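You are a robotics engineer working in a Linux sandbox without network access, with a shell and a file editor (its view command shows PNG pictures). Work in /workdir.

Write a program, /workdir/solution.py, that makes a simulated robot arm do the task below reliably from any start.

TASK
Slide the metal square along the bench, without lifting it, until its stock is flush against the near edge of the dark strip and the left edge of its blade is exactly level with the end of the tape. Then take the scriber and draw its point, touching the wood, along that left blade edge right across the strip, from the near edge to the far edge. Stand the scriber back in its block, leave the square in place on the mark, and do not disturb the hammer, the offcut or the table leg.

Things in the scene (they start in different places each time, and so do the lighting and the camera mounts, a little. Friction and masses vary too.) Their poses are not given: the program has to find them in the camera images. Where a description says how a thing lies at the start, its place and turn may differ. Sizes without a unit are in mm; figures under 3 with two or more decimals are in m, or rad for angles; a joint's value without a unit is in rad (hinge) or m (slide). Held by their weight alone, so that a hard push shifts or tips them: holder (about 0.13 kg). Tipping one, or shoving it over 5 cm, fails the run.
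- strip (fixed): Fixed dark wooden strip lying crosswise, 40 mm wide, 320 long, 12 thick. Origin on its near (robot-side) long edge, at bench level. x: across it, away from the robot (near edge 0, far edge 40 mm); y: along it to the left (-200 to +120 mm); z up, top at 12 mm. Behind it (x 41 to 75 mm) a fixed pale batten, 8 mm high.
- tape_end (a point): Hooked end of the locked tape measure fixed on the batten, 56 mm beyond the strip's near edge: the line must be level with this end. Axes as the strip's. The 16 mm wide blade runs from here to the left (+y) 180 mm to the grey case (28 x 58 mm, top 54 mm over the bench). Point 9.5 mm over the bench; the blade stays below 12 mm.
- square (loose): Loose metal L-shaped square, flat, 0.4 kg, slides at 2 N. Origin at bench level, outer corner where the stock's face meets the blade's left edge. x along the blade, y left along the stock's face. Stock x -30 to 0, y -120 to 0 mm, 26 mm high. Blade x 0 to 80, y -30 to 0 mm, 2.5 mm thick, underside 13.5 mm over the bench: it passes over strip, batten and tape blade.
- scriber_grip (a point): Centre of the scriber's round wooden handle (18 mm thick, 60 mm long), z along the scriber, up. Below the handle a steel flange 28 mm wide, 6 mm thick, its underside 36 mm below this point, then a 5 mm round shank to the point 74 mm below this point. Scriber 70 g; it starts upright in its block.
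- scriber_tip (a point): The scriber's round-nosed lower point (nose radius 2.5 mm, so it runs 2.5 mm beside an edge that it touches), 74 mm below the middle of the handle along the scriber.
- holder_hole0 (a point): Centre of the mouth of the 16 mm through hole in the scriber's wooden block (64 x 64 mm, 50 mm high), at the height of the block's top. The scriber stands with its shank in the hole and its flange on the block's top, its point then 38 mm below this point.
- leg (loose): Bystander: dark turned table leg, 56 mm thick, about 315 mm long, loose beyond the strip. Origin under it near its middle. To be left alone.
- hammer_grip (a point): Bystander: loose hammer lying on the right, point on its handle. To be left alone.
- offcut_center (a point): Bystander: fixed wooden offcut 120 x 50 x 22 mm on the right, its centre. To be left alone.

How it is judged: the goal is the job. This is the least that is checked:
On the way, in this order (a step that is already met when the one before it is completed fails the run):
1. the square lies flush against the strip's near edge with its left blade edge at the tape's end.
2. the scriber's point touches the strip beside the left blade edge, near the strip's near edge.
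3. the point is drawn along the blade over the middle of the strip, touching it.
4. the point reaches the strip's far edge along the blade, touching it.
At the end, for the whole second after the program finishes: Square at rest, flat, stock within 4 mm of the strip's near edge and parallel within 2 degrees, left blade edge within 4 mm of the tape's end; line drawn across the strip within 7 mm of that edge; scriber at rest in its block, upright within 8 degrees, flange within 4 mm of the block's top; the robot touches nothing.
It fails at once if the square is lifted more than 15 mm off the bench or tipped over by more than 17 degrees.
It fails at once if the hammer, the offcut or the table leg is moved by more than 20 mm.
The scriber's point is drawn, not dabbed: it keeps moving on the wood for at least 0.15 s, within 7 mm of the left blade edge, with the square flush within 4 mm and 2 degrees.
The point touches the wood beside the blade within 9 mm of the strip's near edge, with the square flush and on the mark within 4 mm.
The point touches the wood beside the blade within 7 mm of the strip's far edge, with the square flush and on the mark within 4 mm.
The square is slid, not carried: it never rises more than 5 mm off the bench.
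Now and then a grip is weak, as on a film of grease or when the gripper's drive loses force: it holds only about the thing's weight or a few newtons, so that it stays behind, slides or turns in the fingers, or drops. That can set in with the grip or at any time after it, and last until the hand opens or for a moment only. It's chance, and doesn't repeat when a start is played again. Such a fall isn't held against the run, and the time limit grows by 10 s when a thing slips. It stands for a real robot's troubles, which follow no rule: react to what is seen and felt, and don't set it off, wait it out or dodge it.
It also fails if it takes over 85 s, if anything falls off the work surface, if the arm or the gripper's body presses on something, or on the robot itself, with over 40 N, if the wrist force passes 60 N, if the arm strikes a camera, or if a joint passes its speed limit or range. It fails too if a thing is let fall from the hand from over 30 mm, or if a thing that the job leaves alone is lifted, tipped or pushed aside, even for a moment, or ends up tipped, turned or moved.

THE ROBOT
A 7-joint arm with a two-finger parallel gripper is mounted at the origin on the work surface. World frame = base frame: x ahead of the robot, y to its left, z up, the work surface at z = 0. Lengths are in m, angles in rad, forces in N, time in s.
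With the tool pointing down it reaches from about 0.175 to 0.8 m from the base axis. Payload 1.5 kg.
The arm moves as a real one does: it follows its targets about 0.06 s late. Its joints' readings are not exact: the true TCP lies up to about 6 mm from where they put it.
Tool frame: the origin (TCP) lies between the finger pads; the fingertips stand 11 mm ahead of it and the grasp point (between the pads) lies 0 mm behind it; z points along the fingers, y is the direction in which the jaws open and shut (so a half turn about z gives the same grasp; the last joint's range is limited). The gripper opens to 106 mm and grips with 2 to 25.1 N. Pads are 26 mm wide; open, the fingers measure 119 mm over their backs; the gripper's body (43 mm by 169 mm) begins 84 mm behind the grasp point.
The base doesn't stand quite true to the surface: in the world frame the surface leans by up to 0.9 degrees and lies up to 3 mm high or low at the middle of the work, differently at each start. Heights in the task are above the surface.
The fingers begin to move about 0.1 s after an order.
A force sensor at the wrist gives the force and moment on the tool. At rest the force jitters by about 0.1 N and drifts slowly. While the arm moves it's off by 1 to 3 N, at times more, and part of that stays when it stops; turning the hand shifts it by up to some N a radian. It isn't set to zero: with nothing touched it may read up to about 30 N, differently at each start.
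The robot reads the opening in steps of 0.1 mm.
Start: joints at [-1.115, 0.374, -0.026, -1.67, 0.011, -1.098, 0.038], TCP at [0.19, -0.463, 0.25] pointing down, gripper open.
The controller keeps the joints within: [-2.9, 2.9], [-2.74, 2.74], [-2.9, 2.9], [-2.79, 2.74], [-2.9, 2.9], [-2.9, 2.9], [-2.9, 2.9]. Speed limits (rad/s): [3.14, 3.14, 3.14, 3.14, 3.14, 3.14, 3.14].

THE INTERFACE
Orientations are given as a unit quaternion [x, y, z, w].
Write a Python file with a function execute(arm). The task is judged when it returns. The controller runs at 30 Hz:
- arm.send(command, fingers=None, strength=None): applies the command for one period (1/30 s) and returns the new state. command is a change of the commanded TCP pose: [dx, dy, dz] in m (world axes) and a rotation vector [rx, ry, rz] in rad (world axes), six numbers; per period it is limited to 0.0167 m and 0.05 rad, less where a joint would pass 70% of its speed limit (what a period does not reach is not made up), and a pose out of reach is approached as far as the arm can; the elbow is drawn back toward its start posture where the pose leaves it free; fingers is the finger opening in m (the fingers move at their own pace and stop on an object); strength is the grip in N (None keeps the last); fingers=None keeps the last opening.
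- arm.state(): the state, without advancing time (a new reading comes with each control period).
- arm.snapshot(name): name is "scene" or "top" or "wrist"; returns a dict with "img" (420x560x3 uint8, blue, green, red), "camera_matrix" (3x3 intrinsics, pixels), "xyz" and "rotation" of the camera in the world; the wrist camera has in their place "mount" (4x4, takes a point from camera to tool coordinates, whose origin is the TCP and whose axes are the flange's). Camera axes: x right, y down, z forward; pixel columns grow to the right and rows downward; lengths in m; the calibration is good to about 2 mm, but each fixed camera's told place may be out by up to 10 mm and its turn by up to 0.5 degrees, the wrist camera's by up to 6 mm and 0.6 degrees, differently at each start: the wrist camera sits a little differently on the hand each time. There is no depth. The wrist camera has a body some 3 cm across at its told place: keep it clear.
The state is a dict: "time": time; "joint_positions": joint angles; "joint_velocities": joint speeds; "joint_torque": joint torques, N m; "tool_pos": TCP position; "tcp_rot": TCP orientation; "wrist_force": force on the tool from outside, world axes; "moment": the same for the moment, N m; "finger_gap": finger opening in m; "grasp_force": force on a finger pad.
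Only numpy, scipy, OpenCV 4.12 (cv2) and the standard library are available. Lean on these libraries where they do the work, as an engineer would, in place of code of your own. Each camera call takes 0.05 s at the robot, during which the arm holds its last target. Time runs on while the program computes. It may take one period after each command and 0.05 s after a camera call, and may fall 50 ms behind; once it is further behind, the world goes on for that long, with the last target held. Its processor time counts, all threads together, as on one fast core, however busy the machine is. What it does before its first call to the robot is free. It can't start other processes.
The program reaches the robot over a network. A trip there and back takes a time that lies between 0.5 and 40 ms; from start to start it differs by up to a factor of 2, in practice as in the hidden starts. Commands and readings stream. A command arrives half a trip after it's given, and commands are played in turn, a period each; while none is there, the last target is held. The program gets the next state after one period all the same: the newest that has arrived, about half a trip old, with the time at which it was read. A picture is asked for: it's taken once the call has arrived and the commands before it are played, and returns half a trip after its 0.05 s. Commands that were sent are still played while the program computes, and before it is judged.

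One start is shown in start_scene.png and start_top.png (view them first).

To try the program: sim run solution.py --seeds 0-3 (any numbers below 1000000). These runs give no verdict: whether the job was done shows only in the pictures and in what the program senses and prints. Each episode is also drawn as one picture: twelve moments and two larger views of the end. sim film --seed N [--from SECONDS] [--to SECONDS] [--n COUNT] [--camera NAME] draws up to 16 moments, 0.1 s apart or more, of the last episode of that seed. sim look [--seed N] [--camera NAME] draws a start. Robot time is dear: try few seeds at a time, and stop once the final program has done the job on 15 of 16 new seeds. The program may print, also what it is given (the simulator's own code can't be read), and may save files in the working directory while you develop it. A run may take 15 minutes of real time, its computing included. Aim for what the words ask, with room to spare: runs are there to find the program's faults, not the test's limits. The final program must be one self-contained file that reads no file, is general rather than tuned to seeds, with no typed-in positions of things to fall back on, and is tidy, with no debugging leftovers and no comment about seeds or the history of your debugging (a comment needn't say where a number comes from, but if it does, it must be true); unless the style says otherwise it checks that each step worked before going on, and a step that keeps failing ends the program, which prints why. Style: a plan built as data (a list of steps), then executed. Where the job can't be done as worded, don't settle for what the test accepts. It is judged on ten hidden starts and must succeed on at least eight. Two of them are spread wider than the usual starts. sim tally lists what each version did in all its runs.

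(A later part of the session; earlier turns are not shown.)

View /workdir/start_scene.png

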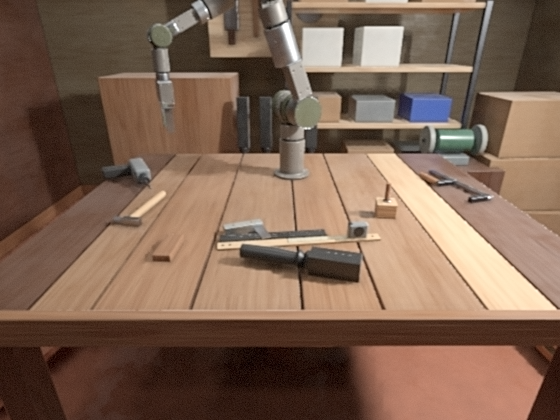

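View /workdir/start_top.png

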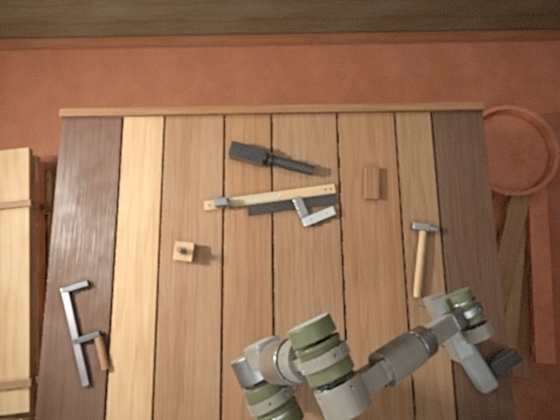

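```bash
cd /workdir; wc solution.py; cat solution.py | head -520
```

```bash
cd /workdir; sed -n '521,1100p' solution.py
```

```bash
cd /workdir; cat dev/t9.py; sim tally | tail -30
```

```text
 1053  6274 48085 solution.py
"""Set a try square to a tape's end and scribe a line along its blade.

The top camera finds things roughly, the wrist camera measures them, and heights are felt.
Poses are 4x4 matrices in metres; the shapes of things are written in millimetres.
The job is the list PLAN at the end of the file.
"""
from collections import Counter, namedtuple

import cv2
import numpy as np
from numpy.linalg import inv, norm
from scipy.optimize import least_squares
from scipy.spatial.transform import Rotation

cv2.setNumThreads(1)

MM = 0.001
RATE = 30
UP = np.array([0.0, 0.0, 1.0])
OPEN = 106 * MM
FINGERTIP = 11 * MM         # ahead of the TCP
STRIP_TOP = 12 * MM
STRIP_WIDTH = 40 * MM
STOCK_TOP = 26 * MM
STOCK_WIDTH = 30 * MM
HANDLE_WIDTH = 18 * MM
BLOCK_TOP = 50 * MM
# Along the scriber, from its point.
FLANGE_BOTTOM, FLANGE_MIDDLE, FLANGE_TOP, HANDLE_TOP = 38 * MM, 41 * MM, 44 * MM, 104 * MM
GRIP_HEIGHT = 70 * MM
LINE_OFFSET = 3.1 * MM      # nose radius and a little air, so that the square is not pushed
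LINE_FORCE = 3.2
CARRY_HEIGHT = 70 * MM      # of the point: clears the block and the tape's case
TRAVEL_HEIGHT = 150 * MM    # of the empty hand: clears the standing scriber
SIDE_GRIP = np.radians(80)  # between the hand and a scriber picked up from the bench


class Failed(Exception):
    """A step did not work."""


# ---------------------------------------------------------------- geometry

def pose(xyz=(0, 0, 0), rotvec=(0, 0, 0)):
    T = np.eye(4)
    T[:3, :3] = cv2.Rodrigues(np.array(rotvec, float))[0]
    T[:3, 3] = xyz
    return T


def flat(x=0.0, y=0.0, z=0.0, yaw=0.0):
    return pose((x, y, z), (0, 0, yaw))


def from_quat(xyz, quat):
    return pose(xyz, Rotation.from_quat(quat).as_rotvec())


def apply(T, points):
    return np.asarray(points, float) @ T[:3, :3].T + T[:3, 3]


def yaw_of(T):
    return np.arctan2(T[1, 0], T[0, 0])


def turn_between(A, B):
    return Rotation.from_matrix(B[:3, :3] @ A[:3, :3].T).as_rotvec()


def at_height(T, z):
    return flat(z=z - T[2, 3]) @ T


def apart(A, B):
    return norm(A[:2, 3] - B[:2, 3])


def bearing(T):
    """The turn of a pose from the direction that leads straight out from the robot's base."""
    return np.angle(np.exp(1j * (yaw_of(T) - np.arctan2(T[1, 3], T[0, 3]))))


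def outward(T, turn=0.0):
    """A level pose in the place of T, with a given bearing."""
    return flat(*T[:3, 3], np.arctan2(T[1, 3], T[0, 3]) + turn)


def box(xs, ys, zs):
    return np.array([(x, y, z) for x in xs for y in ys for z in zs]) * MM


DOWN = pose(rotvec=(np.pi, 0, 0))


# ---------------------------------------------------------------- shapes

def edge(a, b, count=20):
    """Rows of point and tangent from a to b; seen from the camera, the body is on the left."""
    a, b = np.array(a, float), np.array(b, float)
    return np.c_[np.linspace(a, b, count) * MM, np.tile((b - a) / norm(b - a), (count, 1))]


def arc(radius, z, angles):
    c, s = np.cos(angles), np.sin(angles)
    return np.c_[radius * c, radius * s, z + 0 * c, -s, c, 0 * c]


# An outline has more of `channel` inside than outside if sign is 1, and less if it is -1.
Outline = namedtuple("Outline", "channel sign contrast samples")

# The stock's edges are bevelled, so its top looks a little smaller than it is.
SQUARE_OUTLINE = Outline("metal", 1, 0.06, np.vstack([
    edge((-29.6, -3, 26), (-29.6, -117, 26), 24), edge((-27, -119.6, 26), (-3, -119.6, 26), 8),
    edge((-0.4, -117, 26), (-0.4, -34, 26), 18), edge((-3, -0.4, 26), (-27, -0.4, 26), 8),
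    edge((6, -30, 16), (77, -30, 16), 24), edge((80, -27, 16), (80, -3, 16), 8),
    edge((77, 0, 16), (6, 0, 16), 24)]))
STRIP_OUTLINE = Outline("orange", -1, 0.03, np.vstack([
    edge((0, 116, 12), (0, -196, 12), 60), edge((4, -200, 12), (36, -200, 12), 8),
    edge((40, -196, 12), (40, 116, 12), 60), edge((36, 120, 12), (4, 120, 12), 8)]))
FAR_EDGE_OUTLINE = Outline("orange", -1, 0.03, edge((40, -196, 12), (40, 116, 12), 100))
FLANGE_OUTLINE = Outline("orange", -1, 0.015, arc(14 * MM, FLANGE_TOP, np.radians(np.arange(-110, 111, 5))))

# Patches for the rough search: channel, weight, x range, y range, height.
STRIP_PATCHES = [
    ("dark", 1.0, 0, 40, -200, 120, 12), ("light", 1.0, 42, 75, -200, 120, 12),
    ("dark", -0.5, -25, 0, -200, 120, 12), ("dark", -0.5, 42, 75, -200, 120, 12),
    ("dark", -0.15, 0, 40, 120, 150, 12), ("dark", -0.15, 0, 40, -230, -200, 12)]
SQUARE_PATCHES = [
    ("steel", 1.0, -30, 0, -120, 0, 26), ("steel", 0.5, 0, 80, -30, 0, 16),
    ("steel", -0.4, -45, -30, -120, 0, 26), ("steel", -0.3, 0, 15, -120, -30, 26),
    ("steel", -0.3, -30, 80, 0, 15, 16), ("steel", -0.2, 0, 80, -45, -30, 16),
    ("steel", -0.1, -30, 0, -135, -120, 26)]
# A scriber lying on the bench: origin under the flange, x toward the handle.
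FALLEN_PATCHES = [
    ("wood", -1.0, -38, -4, -2.5, 2.5, 16), ("wood", 0.5, -38, -8, 5, 11, 16), ("wood", 0.5, -38, -8, -11, -5, 16),
    ("steel", 0.3, -38, -4, -2.5, 2.5, 16), ("steel", -0.3, -38, -8, 5, 11, 16), ("steel", -0.3, -38, -8, -11, -5, 16),
    ("wood", -1.0, -3, 3, -13, 13, 20), ("wood", 0.2, -8, 8, 17, 23, 16), ("wood", 0.2, -8, 8, -23, -17, 16),
    ("wood", 0.6, 8, 58, -7, 7, 16)]
# Its point's frame (z along it) in that frame: it rests on its flange and its handle's end.
FALLEN_POINT = pose((0, 0, 14 * MM), (0, np.pi / 2 + np.arctan(5 / 60), 0)) @ flat(z=-FLANGE_MIDDLE)

PAD_END = 8.3               # mm ahead of the TCP at which the pads' faces appear to end


def pad_outline(gap):
    """The edges of the finger pads that stand against the bench, in the tool frame."""
    y = gap / MM / 2
    return Outline("red", -1, 0.02, np.vstack([
        edge((-13, y, 6), (-13, y, -38)), edge((10, y, PAD_END), (-10, y, PAD_END)),
        edge((-13, -y, -38), (-13, -y, 6)), edge((-10, -y, PAD_END), (10, -y, PAD_END))]))


# ---------------------------------------------------------------- vision

class View:
    """A picture, its colour channels and the pose of the camera that took it."""

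    def __init__(self, shot, camera):
        self.K, self.camera = np.asarray(shot["camera_matrix"]), camera
        b, g, r = cv2.split(shot["img"].astype(np.float32))
        total = b + g + r + 30
        light, warm = total / 765, 3 * (r - b) / total
        grey = np.clip((0.36 - warm) / 0.18, 0, 1)
        self.channels = {
            # Ratios stand up to shadows, and serve to find things.
            "light": light, "warm": warm, "wood": np.clip(warm, 0, 0.45), "green": 3 * (g - r) / total,
            "dark": grey * np.clip((0.58 - light) / 0.14, 0, 1),
            "steel": grey * np.clip((light - 0.44) / 0.14, 0, 1),
            # Plain differences leave an edge where it is, and serve to measure them.
            "red": (r - g) / 255, "orange": (r - b) / 255, "metal": (2 * b - r) / 255,
            # 1 where nothing is known to be in the way.
            "clear": np.ones_like(light)}

    def project(self, points):
        p = apply(inv(self.camera), points) @ self.K.T
        return p[..., :2] / p[..., 2:]

    def hide(self, points):
        """Marks the picture of a convex body as showing nothing behind it."""
        hull = cv2.convexHull(np.round(self.project(points)).astype(np.int32))
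        cv2.fillConvexPoly(self.channels["clear"], hull, 0)

    def sample(self, channel, pixels):
        return cv2.remap(self.channels[channel], pixels.astype(np.float32), None, cv2.INTER_LINEAR)

    def plan(self, channel, frame, xs, ys, z, cell):
        """A channel as it lies on the plane z of a frame: rows along x, columns along y."""
        grid = np.array([[0, cell, xs[0]], [cell, 0, ys[0]], [0, 0, z], [0, 0, 1]])
        H = self.K @ (inv(self.camera) @ frame)[:3] @ grid
        size = (round((ys[1] - ys[0]) / cell) + 1, round((xs[1] - xs[0]) / cell) + 1)
        return cv2.warpPerspective(self.channels[channel], H, size,
                                   flags=cv2.INTER_LINEAR | cv2.WARP_INVERSE_MAP)


def search(view, patches, centre, half, degrees, cell):
    """The best score and pose of a pattern of patches within +-half (x, y) of a pose."""
    half = np.array(half)
    spans = np.array([p[2:6] for p in patches]).reshape(-1, 2, 2) * MM
    low, high = spans.min((0, 2)), spans.max((0, 2))
    corners = np.round((spans - low[:, None]) / cell + 0.49).astype(int)
    nx, ny = (2 * half / cell).astype(int) + 1
    xs, ys = zip(low - half, high + half + 2 * cell)
    best = (-np.inf, None)
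    for yaw in np.radians(degrees):
        frame = centre @ flat(yaw=yaw)
        sums = {(c, z): cv2.integral(view.plan(c, frame, xs, ys, z * MM, cell), sdepth=cv2.CV_32F)
                for c, z in {(p[0], p[6]) for p in patches}}
        score = np.zeros((nx, ny), np.float32)
        for patch, ((i0, i1), (j0, j1)) in zip(patches, corners):
            rows = sums[patch[0], patch[6]][i1:i1 + nx] - sums[patch[0], patch[6]][i0:i0 + nx]
            score += (rows[:, j1:j1 + ny] - rows[:, j0:j0 + ny]) * np.float32(patch[1] / (i1 - i0) / (j1 - j0))
        _, top, _, (j, i) = cv2.minMaxLoc(score)
        if top > best[0]:
            best = (top, frame @ flat(i * cell - half[0], j * cell - half[1]))
    return best


def find_edges(view, outline, T, reach):
    """Looks across an outline for its edges: model points, pixels, normals, and the number in sight."""
    points, tangents = outline.samples[:, :3], outline.samples[:, 3:]
    pixels = view.project(apply(T, points))
    along = view.project(apply(T, points + MM * tangents)) - pixels
    along /= norm(along, axis=1, keepdims=True)
    normals = np.c_[-along[:, 1], along[:, 0]]
    steps = np.arange(-reach - 1.5, reach + 1.6, 0.5)
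    lines = pixels[:, None] + steps[:, None] * normals[:, None]
    in_sight = view.sample("clear", lines).min(1) > 0.99
    profile = sum(view.sample(outline.channel, lines + s * along[:, None]) for s in (-1, 0, 1)) / 3
    drop = outline.sign * (profile[:, :-4] - profile[:, 4:])
    k = np.argmax(drop[:, 1:-1], 1) + 1
    a, b, c = (drop[np.arange(len(k)), k + i] for i in (-1, 0, 1))
    offset = steps[k + 2] + 0.25 * (a - c) / np.minimum(a - 2 * b + c, -1e-6)
    ok = in_sight & (b > outline.contrast) & (b >= a) & (b >= c)
    return points[ok], (pixels + offset[:, None] * normals)[ok], normals[ok], in_sight.sum()


def fit(view, outline, guess, sigma, what, reaches=(7, 3), share=0.5):
    """Fits a pose to an outline. Fails unless `share` of the outline in sight then matches.

    sigma: how far the guess may be out in x, y, z and about them.
    """
    sigma = np.array(sigma, float)
    free = np.flatnonzero(sigma)

    def place(x):
        change = np.zeros(6)
        change[free] = x * sigma[free]
        return guess @ pose(change[:3], change[3:])

    x = np.zeros(len(free))
    for reach in reaches:
        points, pixels, normals, in_sight = find_edges(view, outline, place(x), reach)
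        if len(points) < 15:
            raise Failed(f"{what} is not in sight")

        def misses(x):
            return np.sum((view.project(apply(place(x), points)) - pixels) * normals, 1)

        x = least_squares(lambda x: np.r_[misses(x), x], x, loss="soft_l1", f_scale=reach / 5,
                          ftol=1e-3, max_nfev=12).x
    if np.sum(abs(misses(x)) < 1.8) < share * in_sight:
        raise Failed(f"{what} does not match the picture")
    return place(x)


def find_blocks(view, strip):
    """Places left of the strip's middle that show a small dark grey spot amid pale wood, best first."""
    cell, xs, ys = 3 * MM, (0.15, 0.8), (-0.1, 0.7)
    light, warm = (view.plan(c, np.eye(4), xs, ys, BLOCK_TOP + 6 * MM, cell) for c in ("light", "warm"))
    bars = []
    for angle in np.arange(8) * np.pi / 8:
        dx, dy = round(8 * np.cos(angle)), round(8 * np.sin(angle))
        bars.append(cv2.line(np.zeros((17, 17), np.uint8), (8 - dx, 8 - dy), (8 + dx, 8 + dy), 1))

    def pits(image):
        filled = np.min([cv2.morphologyEx(image, cv2.MORPH_CLOSE, bar) for bar in bars], 0)
        return cv2.GaussianBlur(filled - image, (0, 0), 2)

    radius = np.hypot(*np.mgrid[-10:11, -10:11])
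    ring = ((radius > 6.5) & (radius < 10)).astype(np.float32)
    wood = np.clip((warm - 0.2) / 0.12, 0, 1) * np.clip((light - 0.35) / 0.25, 0, 1)
    score = np.sqrt(np.maximum(pits(light) * pits(warm), 0)) * cv2.filter2D(wood, -1, ring / ring.sum()) ** 2
    i, j = np.indices(score.shape)
    places = np.dstack([xs[0] + cell * i, ys[0] + cell * j, 0 * i])
    x, y, _ = np.moveaxis(apply(inv(strip), places), 2, 0)
    score[(y < 0.12) | ((x > 0.02) & (x < 0.1) & (y < 0.34))] = 0
    found = []
    for _ in range(3):
        _, _, _, (j, i) = cv2.minMaxLoc(score)
        found.append(places[i, j])
        cv2.circle(score, (j, i), 15, 0, -1)
    return found


def tape_profile(view, channel, strip, xs, ys):
    """Positions along the strip, and a channel's mean across the tape there (nan where hidden)."""
    cell = 0.5 * MM
    values, clear = (view.plan(c, strip, xs, ys, 9.5 * MM, cell) for c in (channel, "clear"))
    clear = clear > 0.99
    count = clear.sum(0)
    mean = np.where(count >= 3, (values * clear).sum(0) / np.maximum(count, 1), np.nan)
    return ys[0] + cell * np.arange(len(mean)), mean


def find_tape_end(view, strip):
    """Where along the strip the tape's colour gives way to the batten's; None if that is hidden."""
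    y, green = tape_profile(view, "green", strip, (50 * MM, 63 * MM), (-0.15, 0.14))
    y, green = y[~np.isnan(green)], green[~np.isnan(green)]
    if len(y) < 100:
        raise Failed("the tape is not in sight")
    k = np.argmin(np.cumsum(green - green.mean())[:-1])
    if np.median(green[k + 1:]) - np.median(green[:k + 1]) < 0.04:
        raise Failed("the tape cannot be told from the batten")
    hidden = np.ptp(y[max(k - 4, 0):k + 5]) > 8 * MM
    return None if hidden else y[k] + MM


def read_tape(view, strip, end):
    """Refines the tape's end on its ticks, which stand every 10 mm from it."""
    y, light = tape_profile(view, "light", strip, (54 * MM, 58 * MM), (end + 5 * MM, end + 45 * MM))
    ticks = np.nan_to_num((np.roll(light, 4) + np.roll(light, -4)) / 2 - light)[4:-4]
    weight = np.maximum(ticks, 0) ** 2
    phase = np.sum(weight * np.exp(2j * np.pi * (y[4:-4] - end) / (10 * MM)))
    if ticks.max() < 0.02 or abs(phase) < 0.6 * weight.sum():
        return end
    return end + np.angle(phase) / (2 * np.pi) * 10 * MM


def find_ring(view, channel, frame, z, half, radii, front_only=False):
    """Where, within +-half of a frame, a ring (radii 0 to 1) is lowest against one round it (2 to 3)."""
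    cell = 0.5 * MM
    n = round(radii[3] * MM / cell)
    span = (-half - n * cell, half + n * cell)
    x, y = np.mgrid[-n:n + 1, -n:n + 1] * cell / MM
    radius = np.hypot(x, y)
    used = (x > -0.4 * radius) | (not front_only)
    inner, outer = (used & (radius >= a) & (radius < b) for a, b in (radii[:2], radii[2:]))
    pattern = (outer / outer.sum() - inner / inner.sum()).astype(np.float32)
    match = cv2.matchTemplate(view.plan(channel, frame, span, span, z, cell), pattern, cv2.TM_CCORR)
    _, contrast, _, (j, i) = cv2.minMaxLoc(match)
    return contrast, frame @ flat(i * cell - half, j * cell - half)


def find_standing(view, guess, half):
    """The pose of an upright scriber's point, within +-half of a guess at the right height."""
    contrast, rough = find_ring(view, "warm", guess, FLANGE_TOP, half, (10, 13.5, 16, 20), front_only=True)
    if contrast < 0.11:
        raise Failed("no standing scriber is in sight")
    return fit(view, FLANGE_OUTLINE, rough, (3 * MM, 3 * MM, 0, 0, 0, 0), "the scriber's flange", (3, 2), 0.75)


def find_held(view, point):
    """How far the scriber has slid and turned between the pads since `point`, and its point's pose now."""
    slides, turns = (a.ravel() for a in np.meshgrid(np.arange(-18, 36) * MM, np.radians(np.arange(-24, 25))))
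    poses = np.tile(np.eye(4), (len(slides), 1, 1))
    poses[:, :3, :3] = Rotation.from_rotvec(np.outer(turns, (0, 1, 0))).as_matrix()
    pivot = GRIP_HEIGHT + 10 * MM
    poses[:, :3, 3] = pivot * UP - poses[:, :3, 2] * (pivot + slides)[:, None]
    poses = point @ poses

    def rim_step(channel, radius, z, degrees, width):
        rims = (arc(radius + d, z, np.radians(degrees))[:, :3] for d in (-width, width))
        rims = (rim @ poses[:, :3, :3].swapaxes(1, 2) + poses[:, None, :3, 3] for rim in rims)
        inner, outer = (view.sample(channel, view.project(rim)) for rim in rims)
        return outer - inner

    flange = rim_step("orange", 14 * MM, FLANGE_TOP, np.arange(-45, 46, 9), 1.2 * MM)
    handle = rim_step("light", HANDLE_WIDTH / 2, HANDLE_TOP, np.arange(0, 360, 15), 0.5 * MM)
    score = flange.mean(1) + 1.5 * np.minimum(abs(handle), 0.1).mean(1) - 0.02 * abs(turns)
    best = np.argmax(score)
    return slides[best], turns[best], poses[best]


# ---------------------------------------------------------------- the hand

class Hand:
    """Smooth, force-guarded moves of the TCP, and pictures from the wrist."""

    def __init__(self, arm):
        self.arm = arm
        self.state = arm.state()
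        self.goal = self.pose
        self.mount = None           # the wrist camera in the tool frame, once calibrated
        self.least_gap = 0.0        # any motion fails if the fingers close further than this
        self.least_grip = 0.0       # or press with less than this

    @property
    def pose(self):
        return from_quat(self.state["tool_pos"], self.state["tcp_rot"])

    @property
    def force(self):
        return np.array(self.state["wrist_force"])

    @property
    def gap(self):
        return self.state["finger_gap"]

    def send(self, target, **grip):
        change = np.r_[target[:3, 3] - self.goal[:3, 3], turn_between(self.goal, target)]
        self.state = self.arm.send(change, **grip)
        self.goal = target
        if self.least_gap and self.gap < self.least_gap:
            raise Failed("the fingers have lost what they held")
        if self.least_grip and self.state["grasp_force"] < self.least_grip:
            raise Failed("the grip has gone weak")

    def rest(self, periods=7):
        """Holds still, and returns the force at the end of that."""
        forces = []
        for _ in range(periods):
            self.send(self.goal)
            forces.append(self.force)
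        return np.mean(forces[-3:], 0)

    def path(self, target, speed, toward=None):
        """Poses from the present goal to a target, one per period, bowed toward a point if one is given."""
        start = self.goal
        a, c = start[:3, 3], target[:3, 3]
        b = (a + c) / 2 if toward is None else toward
        length, turn = norm(b - a) + norm(c - b), turn_between(start, target)
        seconds = max(1.5 * length / speed, 1.5 * norm(turn) / 1.3,
                      np.sqrt(6 * length / 1.5), np.sqrt(6 * norm(turn) / 5), 0.15)
        for u in np.linspace(0, 1, int(seconds * RATE) + 2)[1:]:
            u = u * u * (3 - 2 * u)
            step = pose(rotvec=u * turn) @ start
            step[:3, 3] = (1 - u) ** 2 * a + 2 * u * (1 - u) * b + u ** 2 * c
            yield step

    def move(self, target, speed=0.4, limit=18.0, toward=None, **grip):
        """Moves to a pose; backs off and fails if it meets more than `limit` newtons."""
        zero, passed = self.force, [self.goal]
        for step in self.path(target, speed, toward):
            self.send(step, **grip)
            passed.append(step)
            if norm(self.force - zero) > limit:
                for back in passed[-2:-9:-1]:
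                    self.send(back)
                raise Failed("the hand met something on its way")

    def rise(self, z, **options):
        if self.goal[2, 3] < z:
            self.move(at_height(self.goal, z), **options)

    def swing(self, target, **options):
        """Moves to a pose, turning the way round that keeps the last joint in its range."""
        start, end = bearing(self.goal), bearing(target)
        if abs(end - start) > 2.6:
            self.move(outward((self.goal + target) / 2, (start + end) / 2) @ DOWN, **options)
        self.move(target, **options)

    def probe(self, direction, reach, force, speed=0.012, back=None):
        """Creeps along a direction until pushed back, then stands `back` from the contact if that is given.

        Returns the pose at the contact, or None if nothing was met.
        """
        zero, felt = self.rest(5), 0
        for _ in range(int(reach / speed * RATE) + 1):
            self.send(pose(direction * speed / RATE) @ self.goal)
            push = (zero - self.force) @ direction
            felt = felt + 1 if push > force else 0
            if felt == 2 or push > force + 2:
                touch = self.pose
                if back is not None:
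                    overrun = (self.goal[:3, 3] - touch[:3, 3]) @ direction
                    self.send(pose(-overrun * direction) @ self.goal)
                    self.move(pose(-back * direction) @ self.goal, limit=np.inf)
                return touch
        return None

    def fingers(self, gap, strength=25):
        """Sets the opening and waits until the fingers have stopped."""
        self.least_gap = self.least_grip = 0.0
        gaps = []
        while len(gaps) < 7 or (np.ptp(gaps[-3:]) > 0.15 * MM and len(gaps) < 60):
            self.send(self.goal, fingers=gap, strength=strength)
            gaps.append(self.gap)

    def look(self, loaded=False):
        """A wrist picture at rest, with the fingers marked as hiding what is behind them."""
        self.rest()
        shot = self.arm.snapshot("wrist")
        self.state = self.arm.state()
        if not loaded:
            # Brings the goal into line with the readings; a small difference is mostly joint friction.
            shift, turn = self.pose[:3, 3] - self.goal[:3, 3], turn_between(self.goal, self.pose)
            share = 1.0 if norm(shift) > 1.5 * MM or norm(turn) > 0.01 else 0.15
            place = self.goal[:3, 3] + share * shift
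            self.goal = pose(rotvec=share * turn) @ self.goal
            self.goal[:3, 3] = place
            if norm(shift) > 15 * MM or norm(turn) > 0.05:
                raise Failed("the arm did not reach its pose")
        if self.mount is None:
            return View(shot, self.pose @ shot["mount"])
        view = View(shot, self.pose @ self.mount)
        inner = self.gap / MM / 2 - 1
        for side in (-1, 1):
            tip = box((-15, 15), (side * inner, side * (inner + 10)), (12,))
            root = box((-18, 18), (side * inner, side * (inner + 22)), (-84,))
            view.hide(apply(self.pose, np.vstack([tip, root])))
        return view


# ---------------------------------------------------------------- the job

class Job:
    """What is known of the bench, and the steps that work on it."""

    def __init__(self, arm):
        self.arm, self.hand = arm, Hand(arm)
        self.strip = self.square = None     # poses at bench level
        self.mark = None                    # the tape's end, along the strip
        self.unloaded = None                # the force reading just before the stock was gripped
        self.blocks = []                    # where the scriber's block may be, best first
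        self.home = None                    # the scriber's point as it stands in its block
        self.held = None                    # its point in the tool frame; None while it is in its block
        self.side_grip = False              # it was picked up from the bench
        self.over_hole = False              # it is held in line with its hole
        self.loose = None                   # its last known pose, once it has left the fingers
```

```text
        self.fell = False                   # it has fallen since the square was last checked
        self.placed = self.drawn = False

    @property
    def level(self):
        return self.strip[2, 3]

    @property
    def lost(self):
        return self.loose is not None or (self.held is not None and self.hand.gap < HANDLE_WIDTH - 4 * MM)

    def travel(self, target, **grip):
        """Takes the empty hand to a pose, by way of a safe height unless that pose is near."""
        if apart(self.hand.goal, target) > 60 * MM:
            self.hand.rise(self.level + TRAVEL_HEIGHT)
            self.hand.swing(at_height(target, max(target[2, 3], self.level + TRAVEL_HEIGHT)), **grip)
        self.hand.swing(target, **grip)

    def above(self, T, height):
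        """The hand pointing down, turned as the strip is, at a height over a pose."""
        return flat(*T[:2, 3], T[2, 3] + height, yaw_of(self.strip)) @ DOWN

    # -- finding the work

    def survey(self):
        shot = self.arm.snapshot("top")
        view = View(shot, from_quat(shot["xyz"], shot["rotation"]))
        score, self.strip = search(view, STRIP_PATCHES, flat(0.55), (0.27, 0.3), range(-39, 40, 3), 5 * MM)
        if score < 0.7:
            raise Failed("no strip in the top picture")
        score, self.square = search(view, SQUARE_PATCHES, self.strip @ flat(-0.06, -0.03), (0.1, 0.22),
                                    range(-44, 45, 4), 3 * MM)
        if score < 0.5:
            raise Failed("no square in the top picture")
        self.blocks = find_blocks(view, self.strip)

    def calibrate(self):
        """Finds the wrist camera's true place from where it sees the finger pads."""
        hand = self.hand
        view = hand.look()
        try:
            seen = fit(view, pad_outline(hand.gap), hand.pose, (4 * MM,) * 3 + (0.002,) * 3,
                       "the outline of the pads", (20, 8, 3))
            if norm(turn_between(hand.pose, seen)) > np.radians(1.2):
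                raise Failed("the pads are not where they can be")
        except Failed:
            hand.move(flat(0.06, 0.08) @ hand.goal)  # to another background
            raise
        hand.mount = inv(seen) @ view.camera

    def measure_square(self, view, height_error=0.0):
        """Looks near the last known pose first, then widely."""
        for half, degrees, cell in ((25, range(-9, 10, 3), 2), (140, range(-40, 41, 4), 3)):
            _, rough = search(view, SQUARE_PATCHES, self.square, (half * MM,) * 2, degrees, cell * MM)
            try:
                self.square = fit(view, SQUARE_OUTLINE, rough, (5 * MM, 5 * MM, height_error, 0, 0, 0.05),
                                  "the square", (9, 3))
                return
            except Failed:
                continue
        raise Failed("the square is not in sight")

    def measure_tape(self, view):
        view.hide(apply(self.square, box((-1, 81), (-31, 1), (13, 16))))
        view.hide(apply(self.square, box((-31, 1), (-121, 1), (0, 26))))
        # The strip's turn is best known from the first, wide view: only its distance beside the square is renewed.
        seen = fit(view, FAR_EDGE_OUTLINE, self.strip, (5 * MM, 0, 0, 0, 0, 0.01), "the strip")
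        along = (inv(self.strip) @ self.square)[1, 3] - 30 * MM
        self.strip = self.strip @ flat(apply(inv(self.strip) @ seen, (0, along, 0))[0])
        end = find_tape_end(view, self.strip) if self.mark is None else self.mark
        if end is not None:
            self.mark = read_tape(view, self.strip, end)

    def measure(self, view):
        self.measure_square(view)
        self.measure_tape(view)

    def on_mark(self, gap_mm, miss_mm, degrees):
        """Whether the square was last seen flush and level with the tape's end, within these bounds."""
        T = inv(self.strip) @ self.square
        gap, miss, turn = -apply(T, (0, -60 * MM, 0))[0], T[1, 3] - self.mark, np.degrees(yaw_of(T))
        print(f"         square: gap {gap / MM:.1f} mm, {miss / MM:.1f} mm off the mark, turned {turn:.1f} deg")
        return abs(gap) < gap_mm * MM and abs(miss) < miss_mm * MM and abs(turn) < degrees

    def inspect(self):
        self.hand.fingers(max(self.hand.gap, STOCK_WIDTH + 15 * MM))
        self.hand.rise(self.level + TRAVEL_HEIGHT)
        self.hand.swing(self.above(self.strip @ flat(-0.03, -0.02), 0.19), fingers=OPEN)
        view = self.hand.look()
        self.measure_square(view, height_error=6 * MM)
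        _, rough = search(view, STRIP_PATCHES, at_height(self.strip, self.square[2, 3]), (0.04, 0.04),
                          range(-4, 5), 2 * MM)
        self.strip = fit(view, STRIP_OUTLINE, rough, (5 * MM, 5 * MM, 0, 0, 0, 0.05), "the strip")
        self.mark = None
        self.measure_tape(view)

    # -- setting the square

    def over_stock(self, fingertips):
        return self.square @ flat(-STOCK_WIDTH / 2, -62 * MM, fingertips + FINGERTIP, np.pi / 2) @ DOWN

    def set_level(self, z):
        self.square, self.strip = at_height(self.square, z), at_height(self.strip, z)

    def feel_stock(self):
        hand = self.hand
        hand.move(self.over_stock(STOCK_TOP + 30 * MM), fingers=8 * MM)
        self.measure_square(hand.look(), height_error=4 * MM)
        hand.move(self.over_stock(STOCK_TOP + 7 * MM), speed=0.1, limit=8)
        touch = hand.probe(-UP, 14 * MM, 1.8, speed=0.01, back=8 * MM)
        if touch is None:
            raise Failed("the top of the stock was not felt")
        self.set_level(touch[2, 3] - FINGERTIP - STOCK_TOP)

    def grip_stock(self):
        hand = self.hand
        hand.fingers(STOCK_WIDTH + 20 * MM)
        hand.rise(self.level + STOCK_TOP + FINGERTIP + 7 * MM)
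        if apart(hand.goal, self.over_stock(0)) > 100 * MM:
            self.travel(self.over_stock(STOCK_TOP + 20 * MM))
        self.measure(hand.look())
        hand.move(self.over_stock(STOCK_TOP + 7 * MM))
        # The far finger has to pass over the strip, so only the stock's upper part is gripped.
        hand.move(self.over_stock(STRIP_TOP + 4.5 * MM), speed=0.06, limit=8)
        self.unloaded = hand.rest(4)
        hand.fingers(0.0, 15)
        if abs(hand.gap - STOCK_WIDTH) > 3 * MM:
            raise Failed("the fingers did not close on the stock")

    def slide(self, target):
        """Slides the gripped square to a pose, leaning on it so that it stays on the bench."""
        hand = self.hand
        sink, most = 0.0, 1 * MM + 0.025 * apart(target, self.square)
        for step in hand.path(target @ inv(self.square) @ hand.goal, 0.07):
            load = hand.force - self.unloaded
            if norm(load) > 25:
                raise Failed("the square is stuck")
            sink = np.clip(sink + 0.015 * MM * (2.5 - load[2]), -most, most)
            hand.send(flat(z=-sink) @ step)
        self.square = target

    def slide_square(self):
        hand = self.hand
        height = hand.pose[2, 3] - self.level
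        self.measure(hand.look(loaded=True))
        lying = inv(self.strip) @ self.square
        if apply(lying, (0, -120 * MM, 0))[0] > 0:  # the stock reaches round the strip's end: draw it back first
            self.slide(self.strip @ flat(-15 * MM, lying[1, 3]))
        for _ in range(4):
            if self.mark is None:  # the blade hides the tape's end
                along = (inv(self.strip) @ self.square)[1, 3] - 35 * MM
            else:
                along = self.mark
            target = self.strip @ flat(-2 * MM, along)
            if apart(target, self.square) < 6 * MM:  # the joints stick on short moves, so take a run-up
                self.slide(target @ flat(-3 * MM, -10 * MM))
            self.slide(target)
            self.measure(hand.look(loaded=True))
            if apart(target, self.square) > 3 * MM:
                raise Failed("the square slipped in the fingers")
            if self.mark is not None and self.on_mark(4, 0.7, 1.5):
                self.set_level(hand.pose[2, 3] - height)
                return
        raise Failed("the square does not settle on the mark")

    def seat_square(self):
        """Pushes the stock home with one finger, which leaves it free to turn flush."""
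        hand = self.hand
        hand.fingers(STOCK_WIDTH + 5 * MM)
        start = hand.goal
        touch = hand.probe(self.strip[:3, 0], 12 * MM, 5.0, speed=0.009)
        hand.move(start, fingers=STOCK_WIDTH + 14 * MM)
        hand.move(self.over_stock(STOCK_TOP + 10 * MM))
        self.measure(hand.look())
        if touch is None:
            raise Failed("the stock did not come up against the strip")
        if not self.on_mark(2.5, 1.3, 1.2):
            raise Failed("the square is not flush on the mark")
        self.placed = True

    def check_square(self, view):
        self.placed = False
        self.measure(view)
        if not self.on_mark(3.5, 2.5, 1.5):
            raise Failed("the square has moved")
        self.placed, self.fell = True, False

    # -- taking the scriber

    def find_scriber(self):
        """Looks at the next place where the block may be, and feels the height of the scriber in it."""
        hand = self.hand
        x, y, _ = self.blocks[0]
        guess = flat(x, y, self.level + BLOCK_TOP - FLANGE_BOTTOM, yaw_of(self.strip))
        hand.rise(self.level + TRAVEL_HEIGHT)
        hand.move(self.above(guess, 0.16), fingers=60 * MM)
        try:
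            seen = find_standing(hand.look(), guess, 50 * MM)
        except Failed:
            self.blocks.append(self.blocks.pop(0))
            raise
        hand.move(self.above(seen, HANDLE_TOP + FINGERTIP + 14 * MM), fingers=2 * MM)
        touch = hand.probe(-UP, 30 * MM, 1.5, speed=0.014, back=7 * MM)
        if touch is None:
            raise Failed("the top of the scriber was not felt")
        self.home = at_height(seen, touch[2, 3] - FINGERTIP - HANDLE_TOP)

    def close_on_scriber(self, point):
        hand = self.hand
        hand.fingers(0.0)
        if abs(hand.gap - HANDLE_WIDTH) > 3 * MM:
            raise Failed("the fingers did not close on the scriber")
        hand.least_gap, hand.least_grip = HANDLE_WIDTH - 4 * MM, 12.0
        hand.rest(3)
        self.held, self.loose = inv(hand.pose) @ point, None
        self.held[1, 3] = 0.0  # the pads centre it

    def grip_scriber(self):
        hand = self.hand
        hand.fingers(50 * MM)
        self.travel(self.above(self.home, HANDLE_TOP + FINGERTIP + 7 * MM))
        self.home = find_standing(hand.look(), self.home, 15 * MM)
        hand.move(self.above(self.home, GRIP_HEIGHT), speed=0.07, limit=6)
        hand.rest(5)
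        self.close_on_scriber(self.home)
        self.side_grip, self.over_hole = False, True

    def slipped(self, view):
        """Whether the scriber has moved in the fingers; if so, its new pose is noted."""
        slide, turn, point = find_held(view, self.hand.pose @ self.held)
        if abs(slide) < 4.5 * MM and abs(turn) < np.radians(4.5):
            return False
        print(f"         scriber: slid {slide / MM:.0f} mm and turned {np.degrees(turn):.0f} deg in the fingers")
        self.held = inv(self.hand.pose) @ point
        return True

    def point_at(self, frame, x=0.0, y=0.0, z=0.0):
        """The hand pose that holds the scriber upright with its point at a place in a frame."""
        return frame @ flat(x, y, z) @ inv(self.held)

    def carry(self, target):
        """Carries the scriber round by the open bench on the strip's near side."""
        toward = apply(self.strip, (-0.13, 0.2, 0))
        toward[2] = max(target[2, 3], self.hand.goal[2, 3])
        self.hand.move(target, speed=0.35, toward=toward)

    def lift_scriber(self):
        hand = self.hand
        hand.move(self.point_at(self.home, z=20 * MM), speed=0.08)
        if self.slipped(hand.look()):
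            raise Failed("the scriber does not come along")
        hand.move(self.point_at(self.home, z=CARRY_HEIGHT - BLOCK_TOP + FLANGE_BOTTOM), speed=0.12)

    # -- drawing

    def beside_blade(self, z):
        return self.point_at(self.strip, -14 * MM, self.mark + 24 * MM, z)

    def check_scriber_and_square(self):
        hand = self.hand
        hand.move(self.beside_blade(34 * MM), speed=0.12)
        view = hand.look()
        if self.slipped(view):
            raise Failed("the scriber has slipped in the fingers")
        view.hide(apply(hand.pose @ self.held, box((-16, 16), (-16, 16), (36, 104))))
        self.check_square(view)

    def bring_scriber(self):
        self.over_hole = False
        self.carry(self.beside_blade(CARRY_HEIGHT))
        self.check_scriber_and_square()

    def draw(self):
        """Sets the point down at the near edge and draws until it is felt to run off the far edge."""
        hand = self.hand
        line = self.square @ flat(0, LINE_OFFSET, STRIP_TOP)

        def point():
            return (inv(line) @ hand.pose @ self.held)[:3, 3]

        hand.move(self.point_at(line, 1 * MM, 0, 6 * MM), speed=0.06, limit=6)
        zero = hand.rest(5)[2]
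        if hand.probe(-UP, 10.5 * MM, 1.0, speed=0.006) is None or abs(point()[2]) > 4 * MM:
            raise Failed("the point did not meet the strip where it should")
        start = point()
        stroke = list(hand.path(pose(line[:3, 0] * (STRIP_WIDTH + 5 * MM)) @ hand.goal, 0.022))
        load, bias, loads = 1.5, 0.0, []
        for step in stroke[:1] * 10 + stroke:
            load += 0.5 * (hand.force[2] - zero - load)
            loads.append(load)
            x, _, z = point()
            ran_off = x > STRIP_WIDTH - 4 * MM and load < 0.5 * LINE_FORCE
            if ran_off or z < start[2] - 2.5 * MM or (load < 0.6 and x > start[0] + 2 * MM):
                break
            # The arm builds up force for as long as its target lies below the wood,
            # so the target is set from the measured height.
            bias += 0.002 * MM * (LINE_FORCE - load)
            depth = 0.14 * MM * (LINE_FORCE - load) - 0.3 * MM * max(load - LINE_FORCE - 1.3, 0) + bias
            hand.send(at_height(step, hand.pose[2, 3] - depth))
        hand.move(flat(z=6 * MM) @ hand.goal, speed=0.05)
        print(f"         line: from {start[0] / MM:.0f} to {x / MM:.0f} mm, pressed with {np.median(loads):.1f} N")
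        if not ran_off:
            raise Failed("the point did not stay on the wood up to the far edge")

    def check_line(self):
        self.check_scriber_and_square()
        self.drawn = True

    # -- putting the scriber back

    def find_fallen(self):
        """Looks for a scriber that has left the fingers: in its block if it was over that, else on the bench."""
        hand = self.hand
        if self.loose is None:
            self.loose = hand.pose @ self.held
        self.let_go(max(hand.gap, 36 * MM))
        hand.rise(self.level + TRAVEL_HEIGHT)
        if apart(self.loose, self.home) < 25 * MM:
            hand.swing(self.above(self.home, 0.15), fingers=OPEN)
            try:
                find_standing(hand.look(), self.home, 10 * MM)
                self.held = self.loose = None
                return
            except Failed:
                pass
        for place in (self.loose, (self.home + self.square) / 2, self.home, self.square):
            place = flat(*place[:2, 3], self.level)
            hand.swing(self.above(place, 0.25), fingers=OPEN)
            score, found = search(hand.look(), FALLEN_PATCHES, place, (0.15, 0.15), range(0, 360, 10), 2 * MM)
            if score > 0.6:
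                self.loose, self.fell = found, True
                return
        raise Failed("the scriber is nowhere in sight")

    def grip_fallen(self, grip):
        """Grips the lying handle just above the bench. grip: the hand's pose in the point's frame."""
        hand = self.hand
        grasp = self.loose @ FALLEN_POINT @ grip
        hand.swing(flat(*grasp[:2, 3], self.level + 0.11, yaw_of(grasp)) @ DOWN, fingers=70 * MM)
        score, self.loose = search(hand.look(), FALLEN_PATCHES, self.loose, (0.015, 0.015),
                                   range(-14, 15, 2), 0.5 * MM)
        if score < 0.55:
            raise Failed("what lies there is not the scriber")
        point = self.loose @ FALLEN_POINT
        tips = box((-13, 13), (0,), (11,))
        grasp = flat(z=self.level - apply(point @ grip, tips)[:, 2].min()) @ point @ grip
        hand.move(flat(z=40 * MM) @ grasp, fingers=36 * MM)
        hand.move(flat(z=17 * MM) @ grasp, speed=0.06, limit=8)
        touch = hand.probe(-UP, 27 * MM, 1.8, back=2 * MM)
        if touch is None:
            raise Failed("the bench was not felt beside the scriber")
        felt = apply(touch, tips)[:, 2].min() - self.level
        if abs(felt) < 6 * MM:  # otherwise a finger has come down on something else
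            point = flat(z=felt) @ point
        hand.rest(4)
        self.close_on_scriber(point)

    def let_go(self, gap):
        """Opens the fingers, after lowering a lying scriber that is still between them onto the bench."""
        hand = self.hand
        if abs(hand.gap - HANDLE_WIDTH) < 3 * MM:
            hand.least_gap = hand.least_grip = 0.0
            hand.probe(-UP, 50 * MM, 1.5, back=2.5 * MM)
            hand.rest(4)
        hand.fingers(gap)

    def turn_fallen(self):
        """Lays a scriber whose handle is toward the robot crosswise, where the wrist can lean over it."""
        hand = self.hand
        side = np.sign(bearing(self.loose))
        spot = outward(self.strip @ flat(-0.11, self.mark - 0.01), side * 1.2) @ flat(-GRIP_HEIGHT / 2)
        self.grip_fallen(inv(FALLEN_POINT) @ flat(GRIP_HEIGHT - FLANGE_MIDDLE, 0, 12 * MM, np.pi) @ DOWN)
        self.loose, hand.least_grip = spot, 0.0
        over_spot = spot @ FALLEN_POINT @ inv(self.held)
        hand.move(flat(z=35 * MM) @ hand.goal, speed=0.15)
        hand.swing(flat(z=35 * MM) @ over_spot, speed=0.3)
        hand.move(flat(z=7 * MM) @ over_spot, speed=0.08, limit=8)
        self.let_go(40 * MM)
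        hand.rise(self.level + 0.08)

    def pick_up_fallen(self):
        """Grips the handle at an angle that lets the hand stand the scriber up from the side."""
        self.grip_fallen(flat(z=GRIP_HEIGHT) @ pose(rotvec=(0, -SIDE_GRIP, 0)) @ DOWN)
        self.side_grip, self.over_hole = True, False
        self.hand.move(flat(z=20 * MM) @ self.hand.goal, speed=0.1)

    def approach_hole(self):
        """Brings the point over the block, and returns the pose at which it stands in the hole seen there."""
        hand = self.hand
        clear = CARRY_HEIGHT - BLOCK_TOP + FLANGE_BOTTOM
        if self.side_grip:  # the hand leans away to the left
            home = outward(self.home, -np.pi / 2)
            aside = self.point_at(home, -60 * MM, -55 * MM, clear)
            hand.rise(self.level + TRAVEL_HEIGHT, speed=0.15)
            hand.swing(outward(at_height(aside, self.level + 0.2), -0.8) @ DOWN, speed=0.3)
            hand.move(flat(z=30 * MM) @ aside, speed=0.3)
            hand.move(aside)
        else:
            home = self.home
            aside = self.point_at(home, -45 * MM, -30 * MM, clear)
            hand.rise(aside[2, 3], speed=0.12)
            if apart(hand.goal, aside) > 0.15:
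                self.carry(aside)
            else:
                hand.move(aside, speed=0.2)
        view = hand.look()
        if not self.side_grip:
            self.slipped(view)
        contrast, hole = find_ring(view, "light", home, FLANGE_BOTTOM, 18 * MM, (0, 7.5, 9, 13))
        return hole if contrast > 0.08 else home

    def enter_hole(self, hole):
        """Lowers the point into the hole; where it meets the block's top instead, tries further along."""
        hand = self.hand
        for x in np.array([0, 7, -7, 14, -14]) * MM:
            hand.move(self.point_at(hole, x, 0, FLANGE_BOTTOM + 9 * MM), speed=0.15, limit=8)
            if hand.probe(-UP, 18 * MM, 1.5, speed=0.014, back=7 * MM) is None:
                return
        raise Failed("the point does not find the hole")

    def stand_scriber(self):
        hand = self.hand
        hand.least_grip = 0.0
        if not self.over_hole:
            self.enter_hole(self.approach_hole())
            self.over_hole = True
        elif not self.side_grip:
            self.slipped(hand.look(loaded=True))
        to_go = (hand.goal @ self.held)[2, 3] - self.home[2, 3]
        if to_go > 8 * MM:
            hand.move(flat(z=8 * MM - to_go) @ hand.goal, speed=0.04, limit=6)
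        # A weak grip gives way instead of pushing back, so reaching the end of this is as good as a touch.
        hand.probe(-UP, np.clip(to_go, 0, 8 * MM) + 8 * MM, 1.5, speed=0.01, back=0.3 * MM)
        self.loose = self.home
        hand.fingers(50 * MM)
        hand.move(hand.goal @ flat(z=-60 * MM), speed=0.2)
        hand.rise(self.level + TRAVEL_HEIGHT)
        hand.move(self.above(self.home, TRAVEL_HEIGHT - 12 * MM))
        self.home = find_standing(hand.look(), self.home, 20 * MM)
        self.held = self.loose = None

    def recheck_square(self):
        """The falling scriber may have knocked it."""
        self.travel(self.above(self.square, TRAVEL_HEIGHT), fingers=OPEN)
        self.check_square(self.hand.look())

    def confirm(self):
        if not (self.placed and self.drawn):
            raise Failed("the square is still to be set" if self.drawn else "the line is still to be drawn")


# ---------------------------------------------------------------- the plan

# A step is skipped unless `needed`. If it fails, the plan goes on from the step `on_failure`.
Step = namedtuple("Step", "name action needed on_failure")


def always(job):
    return True


def square_to_set(job):
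    return not job.placed


def line_to_draw(job):
    return not job.drawn


def scriber_to_find(job):
    return job.home is None


def scriber_lost(job):
    return job.lost


def scriber_lies_awkwardly(job):
    return job.lost and abs(bearing(job.loose)) > 1.8


def square_in_doubt(job):
    return job.fell and job.drawn


def scriber_in_hand(job):
    return job.held is not None


PLAN = [
    Step("survey the bench", Job.survey, always, "survey the bench"),
    Step("calibrate the wrist camera", Job.calibrate, always, "calibrate the wrist camera"),
    Step("inspect the work", Job.inspect, square_to_set, "inspect the work"),
    Step("feel the stock", Job.feel_stock, square_to_set, "inspect the work"),
    Step("grip the stock", Job.grip_stock, square_to_set, "inspect the work"),
    Step("slide the square", Job.slide_square, square_to_set, "grip the stock"),
    Step("seat the square", Job.seat_square, square_to_set, "grip the stock"),
    Step("find the scriber", Job.find_scriber, scriber_to_find, "find the scriber"),
    Step("grip the scriber", Job.grip_scriber, line_to_draw, "grip the scriber"),
    Step("lift the scriber", Job.lift_scriber, line_to_draw, "find the lost scriber"),
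    Step("bring the scriber to the blade", Job.bring_scriber, line_to_draw, "find the lost scriber"),
    Step("draw the line", Job.draw, line_to_draw, "find the lost scriber"),
    Step("check the line", Job.check_line, line_to_draw, "find the lost scriber"),
    Step("find the lost scriber", Job.find_fallen, scriber_lost, "find the lost scriber"),
    Step("turn the lost scriber", Job.turn_fallen, scriber_lies_awkwardly, "find the lost scriber"),
    Step("pick up the lost scriber", Job.pick_up_fallen, scriber_lost, "find the lost scriber"),
    Step("stand the scriber back", Job.stand_scriber, scriber_in_hand, "find the lost scriber"),
    Step("check the square again", Job.recheck_square, square_in_doubt, "grip the stock"),
    Step("confirm the job", Job.confirm, always, "grip the stock"),
]
TRIES = 6


def execute(arm):
    job, failures = Job(arm), Counter()
    names = [step.name for step in PLAN]
    index = 0
    while index < len(PLAN):
        step = PLAN[index]
        index += 1
        if not step.needed(job):
            continue
        try:
            step.action(job)
            print(f"{job.hand.state['time']:5.1f} s  {step.name}: done")
        except Failed as why:
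            print(f"{job.hand.state['time']:5.1f} s  {step.name}: FAILED, {why}")
            failures[step.name] += 1
            if failures[step.name] == TRIES:
                print(f"Giving up: could not {step.name} in {TRIES} tries, because {why}.")
                return
            index = names.index(step.on_failure)
    print("The job is done.")
```

```text
import sys;sys.path.insert(0,'/workdir')
from solution import *
import pickle,glob
pos=[0,0];neg=[0,0];rng=np.random.default_rng(0)
def ok(v,g,h):
    try:return find_standing(v,g,h)
    except Failed:return None
for f in sorted(glob.glob('logs/*')):
    o=pickle.load(open(f,'rb'));S=o['shots'];n,w,st=S[1]
    M=inv(fit(View(w,w['mount']),pad_outline(.106),np.eye(4),(.004,)*3+(.002,)*3,'p',(20,8,3)))@w['mount']
    L=[(View(w,from_quat(s['tool_pos'],s['tcp_rot'])@M),from_quat(s['tool_pos'],s['tcp_rot']),s) for n,w,s in S[2:] if n=='wrist']
    i=[k for k,(v,T,s) in enumerate(L) if abs(s['finger_gap']-.06)<.002]
    if not i:continue
    i=i[0];T=L[i+2][1];home=flat(*T[:2,3],T[2,3]-.07,yaw_of(T))
    for dz in(-.012,0,.012):
        r=ok(L[i][0],home@flat(*rng.uniform(-.02,.02,2),dz),.05);pos[r is not None and apart(r,home)<.008]+=1
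    pos[ok(L[i+1][0],home,.015) is not None]+=1
    for v,T,s in L[i+3:]:
        d=(inv(home)@T)[:3,3]
        if .015<s['finger_gap']<.02 and -.06<d[0]<-.028 and abs(d[1])<.04:neg[ok(v,home,.02) is not None]+=1
    for v,T,s in L[:2]:
        for _ in range(3):neg[ok(v,flat(*(T[:2,3]+rng.uniform(-.06,.06,2)),.012,yaw_of(T)),.05) is not None]+=1
print('standing missed/found',pos,' absent rejected/accepted',neg)
versions 1-4: 10 runs
version 5, dev/run.py: 4 runs, on seeds 6-9; peak wrist force 8 N, highest fall 51 mm, largest shift of a thing to be left alone 0 mm
version 6, dev/run.py: 3 runs, on seeds 5-7; peak wrist force 11 N, highest fall 0 mm, largest shift of a thing to be left alone 0 mm
version 7, dev/run.py: 2 runs, on seeds 3-4; peak wrist force 9 N, highest fall 0 mm, largest shift of a thing to be left alone 0 mm
version 8, dev/run.py: 3 runs, on seeds 10-12; peak wrist force 9 N, highest fall 0 mm, largest shift of a thing to be left alone 0 mm
version 9, dev/run.py: 3 runs, on seeds 11-13; peak wrist force 12 N, highest fall 53 mm, largest shift of a thing to be left alone 0 mm
version 10, dev/run.py: 3 runs, on seeds 14-16; peak wrist force 16 N, highest fall 44 mm, largest shift of a thing to be left alone 0 mm
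version 11, dev/run.py: 1 runs, on seeds 16; peak wrist force 14 N, highest fall 9 mm, largest shift of a thing to be left alone 0 mm
version 12, dev/run.py: 3 runs, on seeds 16-18; peak wrist force 47 N, highest fall 2 mm, largest shift of a thing to be left alone 0 mm
version 13, dev/run.py: 2 runs, on seeds 18-19; peak wrist force 10 N, highest fall 2 mm, largest shift of a thing to be left alone 0 mm
version 14, dev/run.py: 1 runs, on seeds 20; peak wrist force 9 N, highest fall 0 mm, largest shift of a thing to be left alone 0 mm
version 15, solution.py: 6 runs, on seeds 100-105; peak wrist force 10 N, highest fall 0 mm, largest shift of a thing to be left alone 0 mm
version 16, dev/run.py: 3 runs, on seeds 100,103-104; peak wrist force 10 N, highest fall 0 mm, largest shift of a thing to be left alone 0 mm
The program as it stands hasn't run.
```

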